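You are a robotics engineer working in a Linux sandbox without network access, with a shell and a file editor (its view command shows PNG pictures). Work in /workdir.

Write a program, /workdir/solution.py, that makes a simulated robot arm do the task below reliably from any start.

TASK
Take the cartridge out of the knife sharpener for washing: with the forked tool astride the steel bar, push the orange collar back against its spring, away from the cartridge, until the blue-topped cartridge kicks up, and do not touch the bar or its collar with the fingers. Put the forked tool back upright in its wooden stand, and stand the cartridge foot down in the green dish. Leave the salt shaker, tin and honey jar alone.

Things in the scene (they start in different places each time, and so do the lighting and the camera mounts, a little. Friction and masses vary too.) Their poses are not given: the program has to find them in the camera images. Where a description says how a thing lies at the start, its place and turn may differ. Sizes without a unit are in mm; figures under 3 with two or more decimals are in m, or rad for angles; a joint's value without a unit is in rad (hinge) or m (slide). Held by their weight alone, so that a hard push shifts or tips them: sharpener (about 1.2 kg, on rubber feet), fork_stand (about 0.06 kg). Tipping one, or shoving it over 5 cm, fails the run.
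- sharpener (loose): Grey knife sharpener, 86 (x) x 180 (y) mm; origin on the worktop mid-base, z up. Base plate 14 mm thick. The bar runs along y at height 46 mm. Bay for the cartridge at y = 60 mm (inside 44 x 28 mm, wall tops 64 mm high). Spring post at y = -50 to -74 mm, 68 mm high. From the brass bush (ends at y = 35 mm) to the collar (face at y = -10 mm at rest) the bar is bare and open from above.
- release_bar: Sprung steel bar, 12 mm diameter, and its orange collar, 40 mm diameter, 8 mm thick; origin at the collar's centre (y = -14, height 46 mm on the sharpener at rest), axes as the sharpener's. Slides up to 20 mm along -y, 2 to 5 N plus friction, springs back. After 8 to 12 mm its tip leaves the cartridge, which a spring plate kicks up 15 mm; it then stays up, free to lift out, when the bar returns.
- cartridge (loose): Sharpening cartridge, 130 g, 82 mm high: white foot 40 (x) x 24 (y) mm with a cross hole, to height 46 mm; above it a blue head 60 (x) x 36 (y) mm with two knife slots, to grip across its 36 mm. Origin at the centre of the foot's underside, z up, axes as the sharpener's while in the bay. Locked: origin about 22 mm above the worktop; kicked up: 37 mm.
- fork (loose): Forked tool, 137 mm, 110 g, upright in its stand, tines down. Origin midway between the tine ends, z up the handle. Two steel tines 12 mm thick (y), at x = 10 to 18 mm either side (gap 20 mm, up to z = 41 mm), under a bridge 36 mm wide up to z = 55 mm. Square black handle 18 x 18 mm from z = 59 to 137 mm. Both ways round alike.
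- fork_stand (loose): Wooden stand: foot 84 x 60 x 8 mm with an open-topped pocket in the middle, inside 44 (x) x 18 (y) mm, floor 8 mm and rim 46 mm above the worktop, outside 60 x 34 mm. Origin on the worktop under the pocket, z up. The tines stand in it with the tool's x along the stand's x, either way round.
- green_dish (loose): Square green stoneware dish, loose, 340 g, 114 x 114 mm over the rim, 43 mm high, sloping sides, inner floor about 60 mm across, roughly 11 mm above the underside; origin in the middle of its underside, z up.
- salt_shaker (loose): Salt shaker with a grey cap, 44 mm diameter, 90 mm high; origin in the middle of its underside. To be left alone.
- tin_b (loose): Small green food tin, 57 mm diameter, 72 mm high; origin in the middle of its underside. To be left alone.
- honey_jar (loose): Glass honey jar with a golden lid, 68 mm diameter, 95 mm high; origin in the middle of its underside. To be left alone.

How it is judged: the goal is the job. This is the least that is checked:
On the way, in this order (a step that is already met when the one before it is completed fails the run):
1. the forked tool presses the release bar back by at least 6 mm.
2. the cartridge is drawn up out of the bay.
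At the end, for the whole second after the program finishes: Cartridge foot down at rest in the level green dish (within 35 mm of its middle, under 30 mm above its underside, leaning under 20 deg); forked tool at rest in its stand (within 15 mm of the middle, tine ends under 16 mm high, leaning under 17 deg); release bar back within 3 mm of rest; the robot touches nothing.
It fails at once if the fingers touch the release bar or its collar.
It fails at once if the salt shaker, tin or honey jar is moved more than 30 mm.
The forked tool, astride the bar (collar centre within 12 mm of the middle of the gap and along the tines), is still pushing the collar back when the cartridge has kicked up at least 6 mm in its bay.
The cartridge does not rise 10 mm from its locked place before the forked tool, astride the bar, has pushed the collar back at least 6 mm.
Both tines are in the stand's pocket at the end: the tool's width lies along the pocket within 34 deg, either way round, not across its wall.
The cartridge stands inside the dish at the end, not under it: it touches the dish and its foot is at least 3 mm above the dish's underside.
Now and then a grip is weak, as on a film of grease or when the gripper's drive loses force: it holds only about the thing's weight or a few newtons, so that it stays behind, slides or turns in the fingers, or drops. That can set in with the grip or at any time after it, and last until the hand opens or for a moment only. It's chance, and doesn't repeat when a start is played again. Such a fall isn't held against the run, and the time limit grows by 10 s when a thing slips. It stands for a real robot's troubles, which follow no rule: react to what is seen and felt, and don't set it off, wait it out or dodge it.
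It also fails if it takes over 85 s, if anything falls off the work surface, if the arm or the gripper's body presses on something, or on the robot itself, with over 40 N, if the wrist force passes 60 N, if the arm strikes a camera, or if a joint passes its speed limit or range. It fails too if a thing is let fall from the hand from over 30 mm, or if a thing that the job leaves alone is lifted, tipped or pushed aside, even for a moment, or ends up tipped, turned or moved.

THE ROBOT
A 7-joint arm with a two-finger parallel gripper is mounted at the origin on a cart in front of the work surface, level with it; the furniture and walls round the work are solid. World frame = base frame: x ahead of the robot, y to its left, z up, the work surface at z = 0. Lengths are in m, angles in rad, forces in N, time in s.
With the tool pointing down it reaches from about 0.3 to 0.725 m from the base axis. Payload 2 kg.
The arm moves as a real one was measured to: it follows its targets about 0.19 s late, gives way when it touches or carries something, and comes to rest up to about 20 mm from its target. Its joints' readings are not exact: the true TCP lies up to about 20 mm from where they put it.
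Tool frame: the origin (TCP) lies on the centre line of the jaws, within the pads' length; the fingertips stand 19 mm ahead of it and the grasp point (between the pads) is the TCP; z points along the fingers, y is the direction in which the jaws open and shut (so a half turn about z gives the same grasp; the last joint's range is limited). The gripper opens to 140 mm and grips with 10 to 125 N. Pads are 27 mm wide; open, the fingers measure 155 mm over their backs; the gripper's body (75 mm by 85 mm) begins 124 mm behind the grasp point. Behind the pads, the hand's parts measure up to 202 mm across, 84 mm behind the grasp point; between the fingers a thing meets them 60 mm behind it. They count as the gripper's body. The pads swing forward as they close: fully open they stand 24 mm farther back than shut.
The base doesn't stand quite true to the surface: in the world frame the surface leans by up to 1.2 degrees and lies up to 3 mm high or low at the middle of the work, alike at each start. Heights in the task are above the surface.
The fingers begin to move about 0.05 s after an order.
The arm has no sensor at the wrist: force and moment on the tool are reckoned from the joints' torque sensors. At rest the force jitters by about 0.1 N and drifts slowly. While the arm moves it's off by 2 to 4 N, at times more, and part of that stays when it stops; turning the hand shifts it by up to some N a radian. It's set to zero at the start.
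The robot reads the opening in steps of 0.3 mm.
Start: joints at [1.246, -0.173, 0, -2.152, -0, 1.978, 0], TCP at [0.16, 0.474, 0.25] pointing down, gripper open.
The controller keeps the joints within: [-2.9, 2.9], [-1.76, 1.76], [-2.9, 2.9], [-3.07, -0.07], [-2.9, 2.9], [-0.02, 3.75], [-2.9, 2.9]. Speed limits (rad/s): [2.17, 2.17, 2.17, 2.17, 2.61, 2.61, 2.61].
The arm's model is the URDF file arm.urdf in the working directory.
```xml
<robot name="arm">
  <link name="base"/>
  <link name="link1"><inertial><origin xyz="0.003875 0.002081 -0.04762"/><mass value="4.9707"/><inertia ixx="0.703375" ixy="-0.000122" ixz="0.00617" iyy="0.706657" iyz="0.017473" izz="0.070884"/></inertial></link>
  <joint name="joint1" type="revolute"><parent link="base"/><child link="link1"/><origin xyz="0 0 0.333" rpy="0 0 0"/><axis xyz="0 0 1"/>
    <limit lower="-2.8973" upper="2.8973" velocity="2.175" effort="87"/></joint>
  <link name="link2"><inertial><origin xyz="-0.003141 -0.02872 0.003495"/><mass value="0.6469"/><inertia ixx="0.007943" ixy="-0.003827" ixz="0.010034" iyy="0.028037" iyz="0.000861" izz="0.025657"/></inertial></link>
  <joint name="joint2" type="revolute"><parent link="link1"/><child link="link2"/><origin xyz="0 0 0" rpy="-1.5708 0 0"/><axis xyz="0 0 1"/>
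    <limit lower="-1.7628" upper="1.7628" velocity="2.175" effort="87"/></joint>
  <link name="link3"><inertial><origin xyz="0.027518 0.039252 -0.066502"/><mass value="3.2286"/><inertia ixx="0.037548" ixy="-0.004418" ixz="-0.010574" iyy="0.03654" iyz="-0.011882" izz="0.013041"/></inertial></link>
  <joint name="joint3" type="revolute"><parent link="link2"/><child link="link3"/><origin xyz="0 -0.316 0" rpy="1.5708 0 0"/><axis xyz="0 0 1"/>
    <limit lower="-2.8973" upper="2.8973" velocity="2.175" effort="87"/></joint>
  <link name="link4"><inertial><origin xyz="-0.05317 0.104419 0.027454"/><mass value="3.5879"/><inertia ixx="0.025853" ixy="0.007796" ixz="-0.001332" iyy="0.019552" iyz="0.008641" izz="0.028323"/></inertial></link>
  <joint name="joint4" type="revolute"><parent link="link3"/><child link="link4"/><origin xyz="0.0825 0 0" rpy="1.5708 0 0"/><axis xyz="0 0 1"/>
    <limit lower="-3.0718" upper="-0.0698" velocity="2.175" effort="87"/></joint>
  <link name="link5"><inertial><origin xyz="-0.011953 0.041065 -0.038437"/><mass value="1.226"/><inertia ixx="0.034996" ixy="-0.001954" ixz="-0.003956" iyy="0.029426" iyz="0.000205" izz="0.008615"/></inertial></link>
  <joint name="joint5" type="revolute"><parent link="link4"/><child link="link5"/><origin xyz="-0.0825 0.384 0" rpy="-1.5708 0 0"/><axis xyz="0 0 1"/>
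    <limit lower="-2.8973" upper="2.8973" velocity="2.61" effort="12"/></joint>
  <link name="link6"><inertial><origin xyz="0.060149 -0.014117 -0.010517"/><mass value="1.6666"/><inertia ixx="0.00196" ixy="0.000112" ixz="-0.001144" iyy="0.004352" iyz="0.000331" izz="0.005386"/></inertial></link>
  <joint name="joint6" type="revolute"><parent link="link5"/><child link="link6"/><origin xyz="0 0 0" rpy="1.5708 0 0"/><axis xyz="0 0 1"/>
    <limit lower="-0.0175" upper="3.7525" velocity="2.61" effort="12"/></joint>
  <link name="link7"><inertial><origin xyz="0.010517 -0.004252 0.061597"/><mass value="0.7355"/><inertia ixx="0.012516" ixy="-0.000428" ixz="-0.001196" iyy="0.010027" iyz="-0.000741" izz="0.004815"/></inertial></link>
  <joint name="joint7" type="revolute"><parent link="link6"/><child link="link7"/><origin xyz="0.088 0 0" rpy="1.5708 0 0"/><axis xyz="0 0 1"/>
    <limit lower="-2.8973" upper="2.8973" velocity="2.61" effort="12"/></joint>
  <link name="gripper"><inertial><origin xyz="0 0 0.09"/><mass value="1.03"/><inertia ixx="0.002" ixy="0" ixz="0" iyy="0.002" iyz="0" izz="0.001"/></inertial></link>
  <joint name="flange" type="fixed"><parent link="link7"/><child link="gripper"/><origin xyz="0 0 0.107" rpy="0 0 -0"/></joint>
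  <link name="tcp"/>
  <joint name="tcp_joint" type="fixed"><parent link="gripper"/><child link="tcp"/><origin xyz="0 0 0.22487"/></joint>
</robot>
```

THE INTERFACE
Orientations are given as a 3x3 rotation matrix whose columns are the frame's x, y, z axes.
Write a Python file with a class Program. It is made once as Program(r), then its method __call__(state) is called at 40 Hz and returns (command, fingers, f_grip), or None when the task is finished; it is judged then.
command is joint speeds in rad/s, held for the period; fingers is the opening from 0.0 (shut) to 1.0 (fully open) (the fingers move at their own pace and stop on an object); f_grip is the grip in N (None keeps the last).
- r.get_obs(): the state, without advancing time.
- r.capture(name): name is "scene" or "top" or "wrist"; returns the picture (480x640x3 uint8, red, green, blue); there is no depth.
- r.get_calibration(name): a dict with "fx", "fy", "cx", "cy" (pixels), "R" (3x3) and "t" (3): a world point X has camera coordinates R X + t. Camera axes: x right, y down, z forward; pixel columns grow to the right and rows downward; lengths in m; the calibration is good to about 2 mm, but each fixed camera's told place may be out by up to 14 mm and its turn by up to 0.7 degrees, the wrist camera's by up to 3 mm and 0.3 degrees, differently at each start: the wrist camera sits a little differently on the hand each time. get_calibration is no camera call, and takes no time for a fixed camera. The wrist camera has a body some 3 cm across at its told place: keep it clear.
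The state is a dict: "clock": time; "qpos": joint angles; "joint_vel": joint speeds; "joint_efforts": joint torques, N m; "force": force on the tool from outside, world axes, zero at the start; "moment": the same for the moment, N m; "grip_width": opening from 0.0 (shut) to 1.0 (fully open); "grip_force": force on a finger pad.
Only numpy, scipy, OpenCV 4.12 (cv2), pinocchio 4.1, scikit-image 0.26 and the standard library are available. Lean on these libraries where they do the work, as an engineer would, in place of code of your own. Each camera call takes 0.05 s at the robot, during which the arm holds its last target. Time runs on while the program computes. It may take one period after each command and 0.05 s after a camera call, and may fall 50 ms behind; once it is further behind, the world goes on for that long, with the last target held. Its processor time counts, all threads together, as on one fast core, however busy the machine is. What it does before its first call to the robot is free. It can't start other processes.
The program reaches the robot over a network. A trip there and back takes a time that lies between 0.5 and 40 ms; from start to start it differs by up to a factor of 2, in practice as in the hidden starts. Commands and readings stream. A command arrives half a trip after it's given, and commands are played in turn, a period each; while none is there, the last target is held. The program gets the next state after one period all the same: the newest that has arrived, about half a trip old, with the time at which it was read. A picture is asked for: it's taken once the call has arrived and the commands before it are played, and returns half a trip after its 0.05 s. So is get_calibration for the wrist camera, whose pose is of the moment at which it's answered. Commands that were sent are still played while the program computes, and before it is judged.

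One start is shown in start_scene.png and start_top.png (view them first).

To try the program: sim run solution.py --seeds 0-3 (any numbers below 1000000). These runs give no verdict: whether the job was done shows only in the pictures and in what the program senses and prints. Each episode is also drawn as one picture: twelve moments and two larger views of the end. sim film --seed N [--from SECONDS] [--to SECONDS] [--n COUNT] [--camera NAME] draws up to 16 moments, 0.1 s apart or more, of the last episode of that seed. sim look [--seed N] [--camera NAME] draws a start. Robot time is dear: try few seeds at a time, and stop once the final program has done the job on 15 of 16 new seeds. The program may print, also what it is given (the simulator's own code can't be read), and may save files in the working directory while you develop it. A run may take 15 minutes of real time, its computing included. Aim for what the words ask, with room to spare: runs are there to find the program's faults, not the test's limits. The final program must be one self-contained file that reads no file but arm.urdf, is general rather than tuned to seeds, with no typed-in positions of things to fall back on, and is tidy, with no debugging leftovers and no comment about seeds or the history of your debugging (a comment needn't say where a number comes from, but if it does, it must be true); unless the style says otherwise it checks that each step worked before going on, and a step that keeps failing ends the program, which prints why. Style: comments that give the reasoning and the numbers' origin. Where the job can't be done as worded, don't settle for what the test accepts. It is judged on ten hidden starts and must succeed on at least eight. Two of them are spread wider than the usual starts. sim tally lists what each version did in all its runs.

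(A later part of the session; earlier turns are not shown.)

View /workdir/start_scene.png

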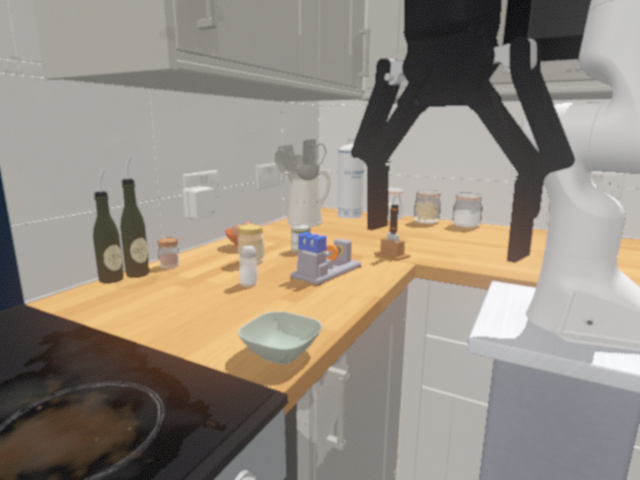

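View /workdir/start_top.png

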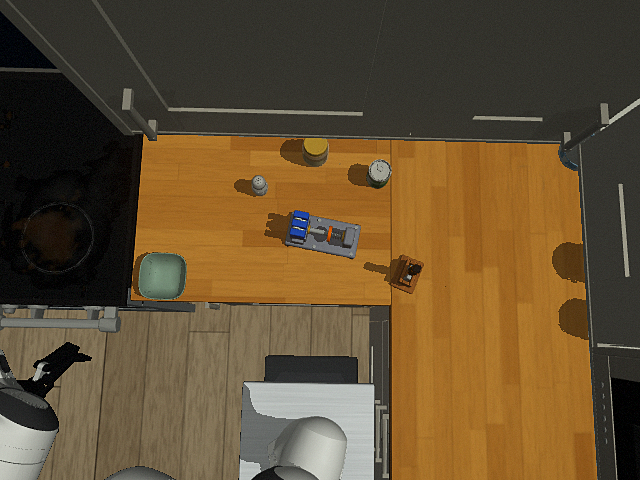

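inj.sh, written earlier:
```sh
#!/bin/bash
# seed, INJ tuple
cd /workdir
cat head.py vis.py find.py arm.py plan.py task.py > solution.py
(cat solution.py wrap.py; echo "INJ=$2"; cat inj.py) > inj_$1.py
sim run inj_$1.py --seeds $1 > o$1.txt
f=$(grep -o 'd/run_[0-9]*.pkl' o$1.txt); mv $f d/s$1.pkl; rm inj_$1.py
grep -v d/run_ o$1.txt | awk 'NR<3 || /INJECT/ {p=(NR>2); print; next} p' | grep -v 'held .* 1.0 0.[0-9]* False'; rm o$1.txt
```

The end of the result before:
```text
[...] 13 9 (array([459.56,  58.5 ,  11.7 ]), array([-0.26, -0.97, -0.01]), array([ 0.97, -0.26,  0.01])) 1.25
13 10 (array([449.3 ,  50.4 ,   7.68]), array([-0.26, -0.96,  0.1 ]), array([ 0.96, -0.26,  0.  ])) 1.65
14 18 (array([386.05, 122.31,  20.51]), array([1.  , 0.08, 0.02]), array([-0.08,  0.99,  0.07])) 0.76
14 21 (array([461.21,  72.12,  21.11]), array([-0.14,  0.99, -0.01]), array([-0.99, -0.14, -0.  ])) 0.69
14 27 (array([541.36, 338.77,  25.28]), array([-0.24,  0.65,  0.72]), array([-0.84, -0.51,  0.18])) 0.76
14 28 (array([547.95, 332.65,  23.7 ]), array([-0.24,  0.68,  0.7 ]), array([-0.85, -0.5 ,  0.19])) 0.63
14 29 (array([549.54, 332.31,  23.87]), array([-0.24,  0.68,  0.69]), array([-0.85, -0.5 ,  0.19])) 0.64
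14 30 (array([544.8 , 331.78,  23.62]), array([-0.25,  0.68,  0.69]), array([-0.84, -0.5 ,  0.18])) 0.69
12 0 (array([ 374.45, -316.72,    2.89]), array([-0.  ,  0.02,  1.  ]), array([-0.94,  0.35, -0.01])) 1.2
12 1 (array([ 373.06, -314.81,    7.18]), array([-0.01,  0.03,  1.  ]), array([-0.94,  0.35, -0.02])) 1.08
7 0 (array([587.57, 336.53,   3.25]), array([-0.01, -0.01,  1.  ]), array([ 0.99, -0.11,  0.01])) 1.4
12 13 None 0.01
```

```bash
cd /workdir; ./inj.sh 13 "('fork','d[\"stand\"]>110',8,12)"; ./inj.sh 14 "('cartridge','d[\"sharpener\"]>170',8,12)";  ./inj.sh 15 "('fork','d[\"sharpener\"]<20 and L[\"sharpener\"][2]<70',3,3)"; ./inj.sh 16 "('cartridge','L[\"sharpener\"][2]>70',8,12)"
```

```text
seed 13: ran (14.95 s, 0.78 s of it while the program computed)
  peaks (forces smoothed over 0.04 s; joint_speed as a share of its limit): {'wrist_N': 2.62, 'joint_speed': 0.55}
    10.7 INJECT [490.  193.9 142.8][-8.9 -1.4  0.3]
    11.7 s: release_catch: the fork has left the fingers.
    13.0 sharpener [573.1 -60.   10. ][-7.1 -1.   1.9] d [ 2.3 -4.1  9.3][ 2.7 -1.   1.9] 0.89
    PLAN [490.  60.  12.][ 0.04 -1.   -0.  ][1.   0.04 0.01] None 0.0
    Stopped: there is no safe way to pick the fork up from where it lies.
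seed 13 drawn, picture: /workdir/pics/film_53_13.png
1 run
seed 14: ran (39.49 s, 0.12 s of it while the program computed)
  peaks (forces smoothed over 0.04 s; joint_speed as a share of its limit): {'wrist_N': 4.59, 'joint_speed': 0.55}
    33.4 INJECT [544.5 200.2 118.2][ 1.7 -0.7  0.7]
    34.3 s: place_cartridge: the cartridge has left the fingers.
    Stopped: the cartridge is nowhere to be seen.
seed 14 drawn, picture: /workdir/pics/film_54_14.png
1 run
seed 15: ran (51.33 s, 0.26 s of it while the program computed)
  peaks (forces smoothed over 0.04 s; joint_speed as a share of its limit): {'wrist_N': 4.79, 'joint_speed': 0.55}
    8.9 INJECT [482.1 -93.3  72.5][-16.8  -2.4   0.5]
    9.2 s: the fork has slipped by 19 mm.
    9.2    held [ -2.   -0.2 -18.9][-0.  0.  0.] 54 0.0 2.18 True 68.99
    9.2 sharpener [ 480.8 -101.6    4. ][-16.3  -2.7   0.6] d [-2.3  2.9  0.9][ 0.2 -0.   0.1] 0.94
    9.2 s: release_catch: the fork has slipped, and goes back for a new grip.
    11.9 stand [552.9 171.1   3.4][14.5 -2.5 -0.7] d [ 1.7 -3.4 -0.1][-0.2  0.1  0. ] 1.0
    13.0 stand [550.3 173.2   2.7][14.7 -2.3 -1. ] d [-2.   2.6 -0.6][ 0.2  0.2 -0.2] 1.0
    15.6    stopped [0.86 0.84 5.13] [-2.08 -0.13  3.65]
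    17.7 stand [550.9 172.7   2.9][14.7 -2.3 -1. ] d [ 0.5 -0.6  0.2][ 0. -0. -0.] 1.0
    18.4 stand [550.3 173.8   2.7][14.7 -2.5 -0.9] d [-0.3  1.2 -0.2][-0.  -0.2  0.2] 1.0
    23.9 sharpener [ 482.2 -104.7    2.3][-16.4  -2.2   0.3] d [ 2.1 -2.5 -1.7][-0.1  0.4 -0.3] 0.94
    24.9 sharpener [ 481.  -101.8    3.8][-16.3  -2.7   0.6] d [-1.9  2.4  1.5][ 0.1 -0.5  0.3] 0.94
    29.0    held [-0. -0.  0.][-0.  0.  0.] 55 0.98 0.15 False 68.12
    29.0 kick True [(33, 0.89), (33, 0.88)] collar -15.77
    33.0 stand [552.7 171.5   3.4][14.3 -2.7 -0.9] d [ 1.8 -2.8  0.5][-0.4 -0.2 -0.1] 1.0
    34.0 stand [550.1 173.7   3.2][14.6 -2.7 -0.7] d [-2.   2.7 -0. ][ 0.3 -0.   0.2] 1.0
    36.6    stopped [-0.49  0.68  2.1 ] [-1.51 -1.16  8.03]
    38.7 stand [550.8 173.1   2.8][14.4 -2.7 -1. ] d [ 0.5 -0.8 -0.4][-0.1 -0.1 -0.3] 1.0
    40.9 sharpener [482.9 -99.4   5.5][-15.9  -1.5   2.2] d [1.3 2.8 1.6][0.4 1.2 1.7] 0.93
    43.5    held [-0.  0.  0.][-0.  0.  0.] 28 0.96 0.56 False 68.63
    45.4 dish [ 419.6 -359.5    5. ][12.2 -2.2  0.9] d [-17.3  -6.6   2.2][ 0.7 -2.2  0.9] 0.94
    46.9 dish [ 419.2 -356.4    3.3][13.  -2.2  0.6] d [ 0.1  3.1 -1.7][ 0.8 -0.  -0.2] 0.87
    48.1    stopped [ 0.1  -0.72  8.  ] [-1.61  1.29  7.21]
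    Done: the fork is in its stand and the cartridge stands in the dish.
seed 15 drawn, picture: /workdir/pics/film_55_15.png
1 run
seed 16: ran (27.7 s, 0.06 s of it while the program computed)
  peaks (forces smoothed over 0.04 s; joint_speed as a share of its limit): {'wrist_N': 27.17, 'joint_speed': 0.55}
```

```bash
cd /workdir; python3 - <<'E'
exec(open('v.py').read().split("if __name")[0])
ims=[]
for s,t0 in((13,11.7),(14,34.3),(16,18)):
  D=load(s)
  for i,v in enumerate(D['V']):
    st=D['views'][i][3]
    if st and st['clock']>t0:
        im=np.ascontiguousarray(v.image[...,::-1]);cv2.putText(im,f"{s}:{i} {st['clock']:.1f}",(5,20),0,.7,(0,255,0),2);ims.append(cv2.resize(im,None,fx=.75,fy=.75,interpolation=cv2.INTER_AREA))
grid(ims,4);track(16)
E
```

View /workdir/m.png

View /workdir/p.png

```bash
cd /workdir; ls -t pics | head -3; cp pics/$(ls -t pics | head -1) f.png
```

View /workdir/f.png

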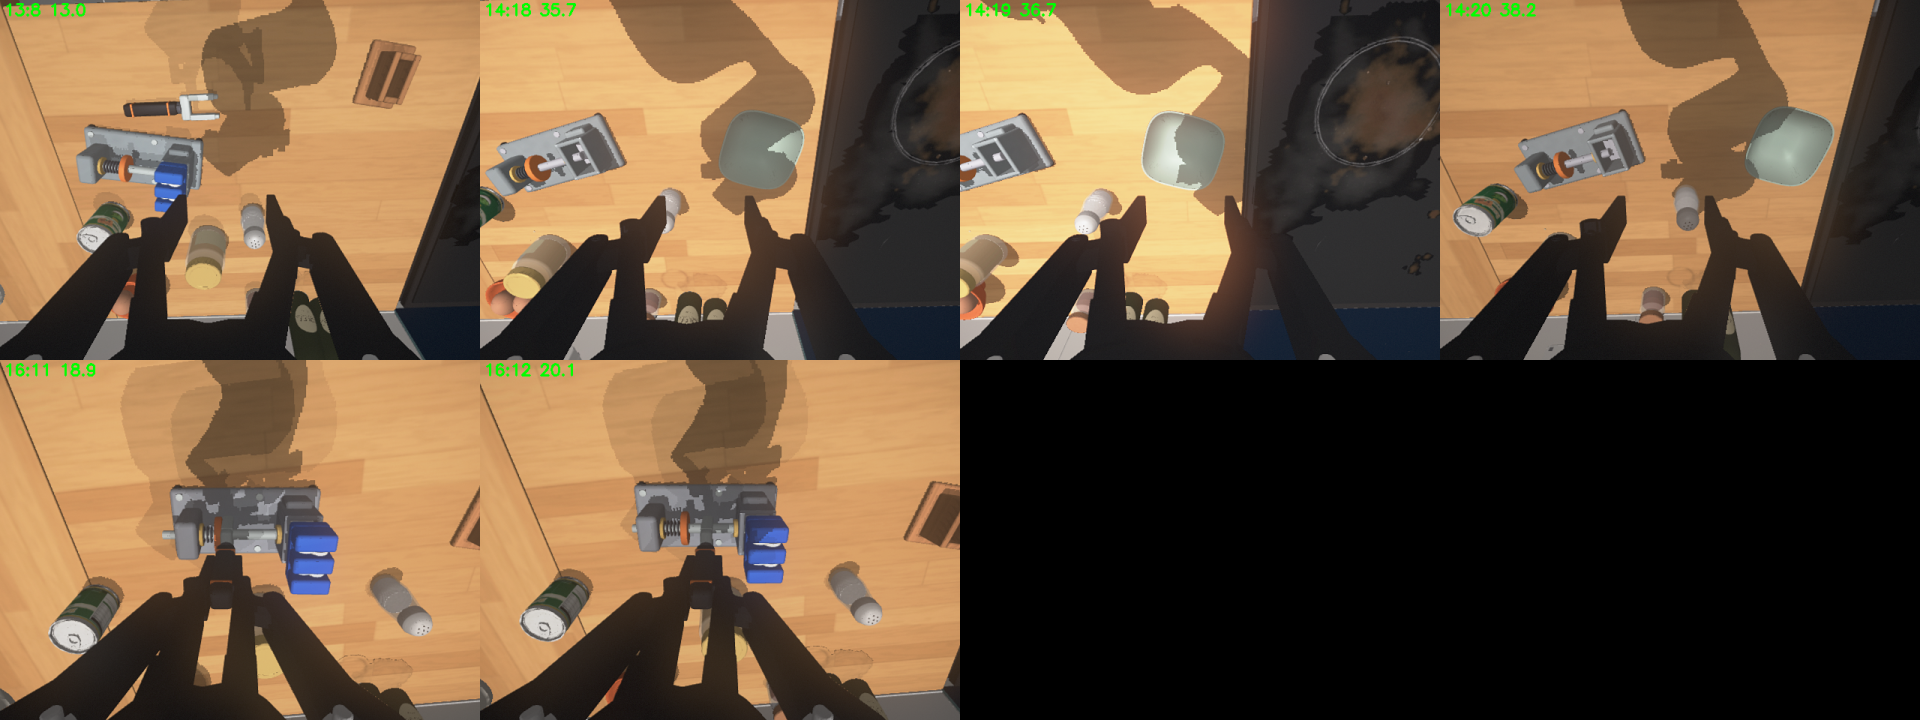

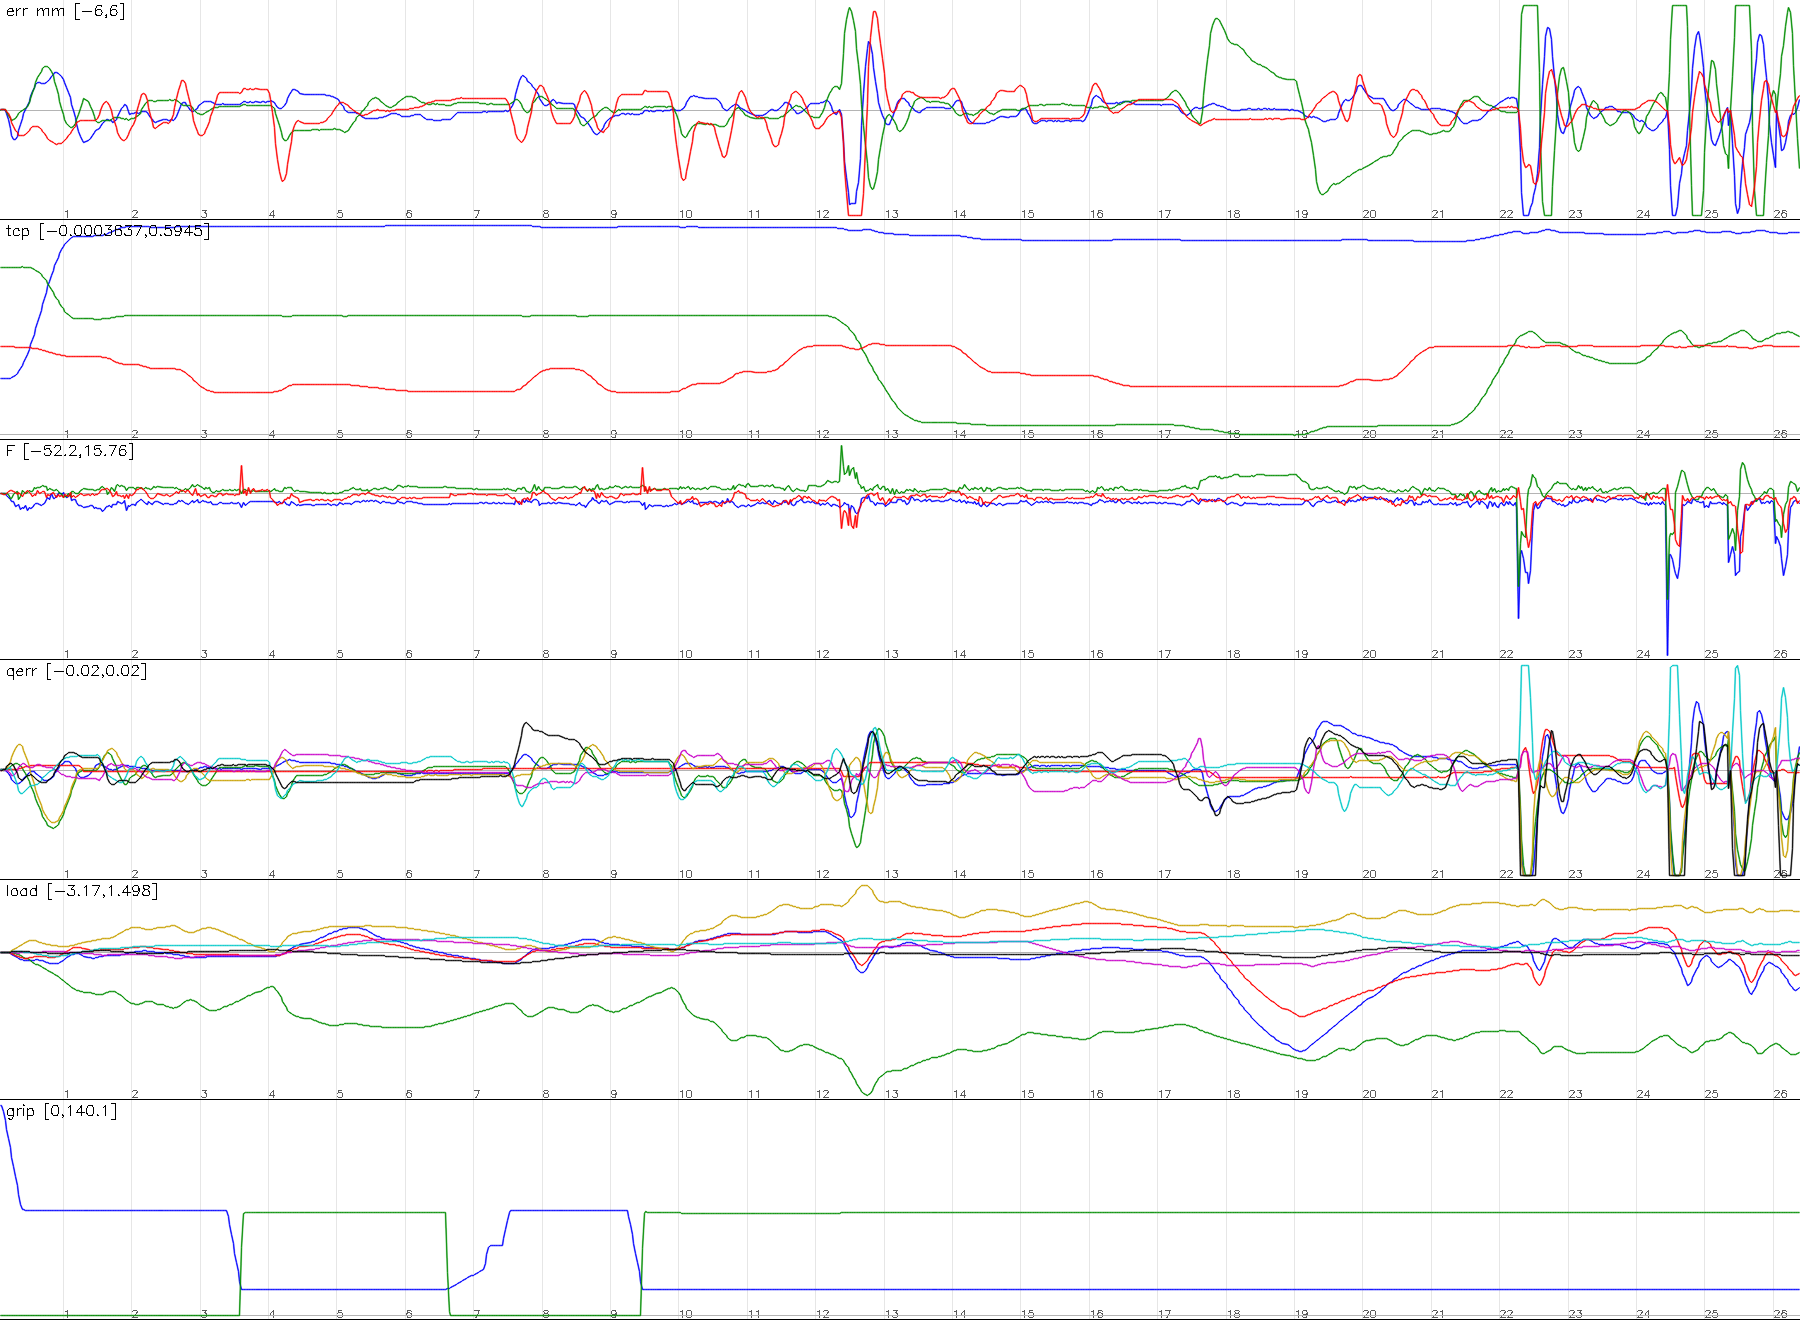

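```text
film_56_16.png
film_55_15.png
film_54_14.png
```

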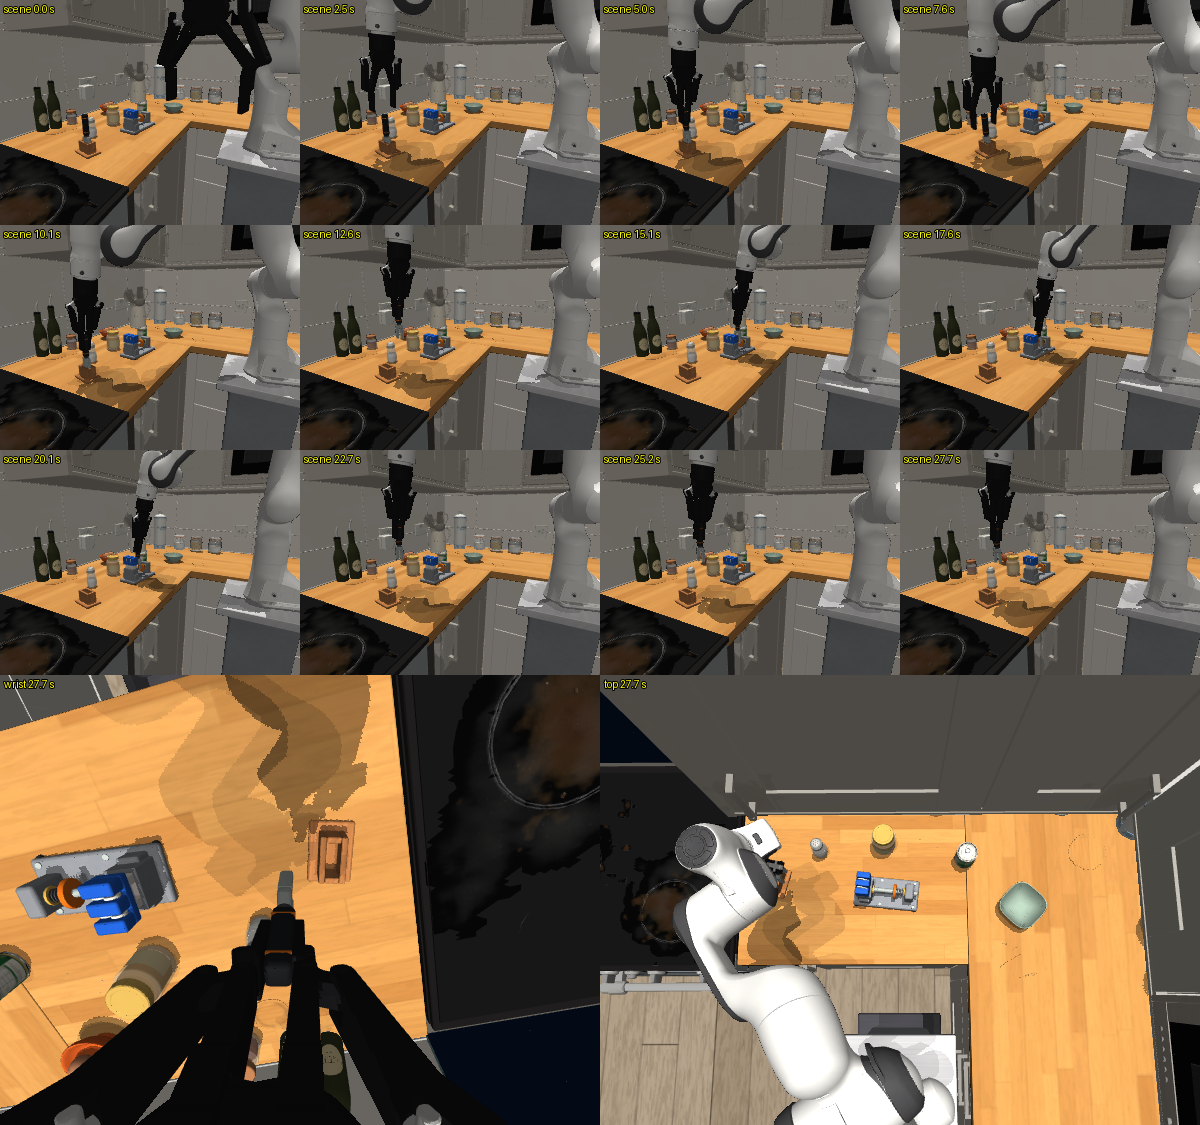

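```bash
cd /workdir; python3 - <<'E'
exec(open('v.py').read().split("if __name")[0])
A=Arm();L=load(16)['log']
for l in L:
    t=l[0]['clock']
    if 12.15<t<12.75 or 22.1<t<22.3:
        q=l[0]['qpos'];c,r=A.balls(q);d=np.linalg.norm(c[:,None]-np.clip(c[:,None],CABINETS[:,0],CABINETS[:,1]),axis=2)-r[:,None]
        print(round(t,2),show(A.fk(q)),np.round(d.min()*1000),np.unravel_index(d.argmin(),d.shape)[0],l[0]['force'])
E
sim film --seed 14 --from 33.3 --to 34.8 --n 8 --camera top
```

View /workdir/pics/film_54_14.png

```text
12.18 [587.26 337.12 252.42] [ -12.91  -13.09 -179.61] 16.0 1 [-2.73  4.21 -1.73]
12.2 [587.08 336.3  252.54] [ -12.87  -13.06 -179.63] 16.0 1 [-3.56  4.   -1.36]
12.22 [586.81 335.08 252.61] [ -12.82  -13.02 -179.65] 15.0 1 [-4.07  3.58 -0.77]
12.25 [586.5  333.47 252.67] [ -12.78  -12.96 -179.66] 13.0 1 [-3.51  3.72 -0.78]
12.28 [586.23 331.47 252.72] [ -12.74  -12.91 -179.66] 12.0 1 [-3.38  3.96 -1.31]
12.3 [586.04 328.99 252.75] [ -12.69  -12.87 -179.65] 10.0 1 [-3.77  4.02 -1.71]
12.32 [585.89 326.09 252.79] [ -12.63  -12.85 -179.65] 8.0 1 [-3.85  3.71 -2.29]
12.35 [585.81 322.68 252.84] [ -12.56  -12.83 -179.64] 5.0 1 [-4.57  3.89 -1.79]
12.38 [585.34 319.32 252.52] [ -12.39  -12.76 -179.64] 3.0 1 [ -4.16  15.76 -11.27]
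12.4 [583.67 316.86 251.05] [ -12.15  -12.57 -179.64] 2.0 1 [-3.64  8.9  -6.12]
12.43 [582.37 313.55 249.69] [ -11.96  -12.44 -179.68] 1.0 1 [-2.73  6.36 -5.33]
12.45 [581.22 309.51 248.35] [ -11.8   -12.32 -179.74] 0.0 1 [-3.42  6.84 -6.26]
12.47 [580.15 304.82 246.92] [ -11.65  -12.18 -179.81] -1.0 1 [ -3.55   9.24 -10.13]
12.5 [579.17 299.52 245.38] [ -11.52  -12.06 -179.9 ] -2.0 1 [-6.55  5.99 -4.76]
12.53 [578.81 293.38 244.38] [ -11.42  -12.01 -179.99] -3.0 1 [ -3.96   7.91 -10.3 ]
12.55 [578.44 286.65 243.53] [-11.3  -11.92 179.94] -6.0 4 [ -4.39   8.6  -11.11]
12.57 [578.04 279.38 242.7 ] [-11.16 -11.8  179.88] -13.0 4 [-6.21  4.81 -7.16]
12.6 [578.2  271.52 242.6 ] [-11.06 -11.77 179.86] -21.0 4 [ -6.56   6.76 -10.83]
12.62 [578.18 263.3  242.74] [-10.95 -11.7  179.86] -28.0 4 [-6.12  3.34 -5.38]
12.65 [578.87 254.62 243.9 ] [-10.85 -11.75 179.91] -35.0 4 [-3.9   2.55 -4.29]
12.68 [579.89 245.65 245.88] [-10.75 -11.87 180.  ] -36.0 4 [-1.66  1.79 -3.3 ]
12.7 [580.85 236.43 248.34] [ -10.65  -12.   -179.91] -36.0 4 [-1.29  2.34 -2.4 ]
12.72 [581.54 227.04 250.93] [ -10.53  -12.11 -179.82] -36.0 4 [-1.28  0.56 -1.09]
22.12 [571.97 230.55 251.79] [  -9.7   -12.88 -179.46] -22.0 4 [-3.51  1.01 -1.4 ]
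22.15 [572.93 238.74 251.78] [  -9.91  -12.87 -179.46] -23.0 4 [-2.39  1.87 -1.77]
22.18 [573.9  246.73 251.83] [ -10.12  -12.87 -179.47] -24.0 4 [-3.6   2.2  -1.45]
22.2 [574.8  254.52 251.83] [ -10.33  -12.86 -179.48] -25.0 4 [-3.68  1.89 -0.65]
22.23 [575.68 262.05 251.85] [ -10.53  -12.86 -179.48] -24.0 4 [-2.78  1.53 -1.25]
22.25 [576.5  269.31 251.85] [ -10.72  -12.85 -179.49] -21.0 4 [-4.36  1.58 -1.29]
22.27 [577.27 276.28 251.83] [ -10.93  -12.85 -179.49] -15.0 4 [-40.44 -29.91   1.86]
picture: /workdir/pics/part_3_14.png
```

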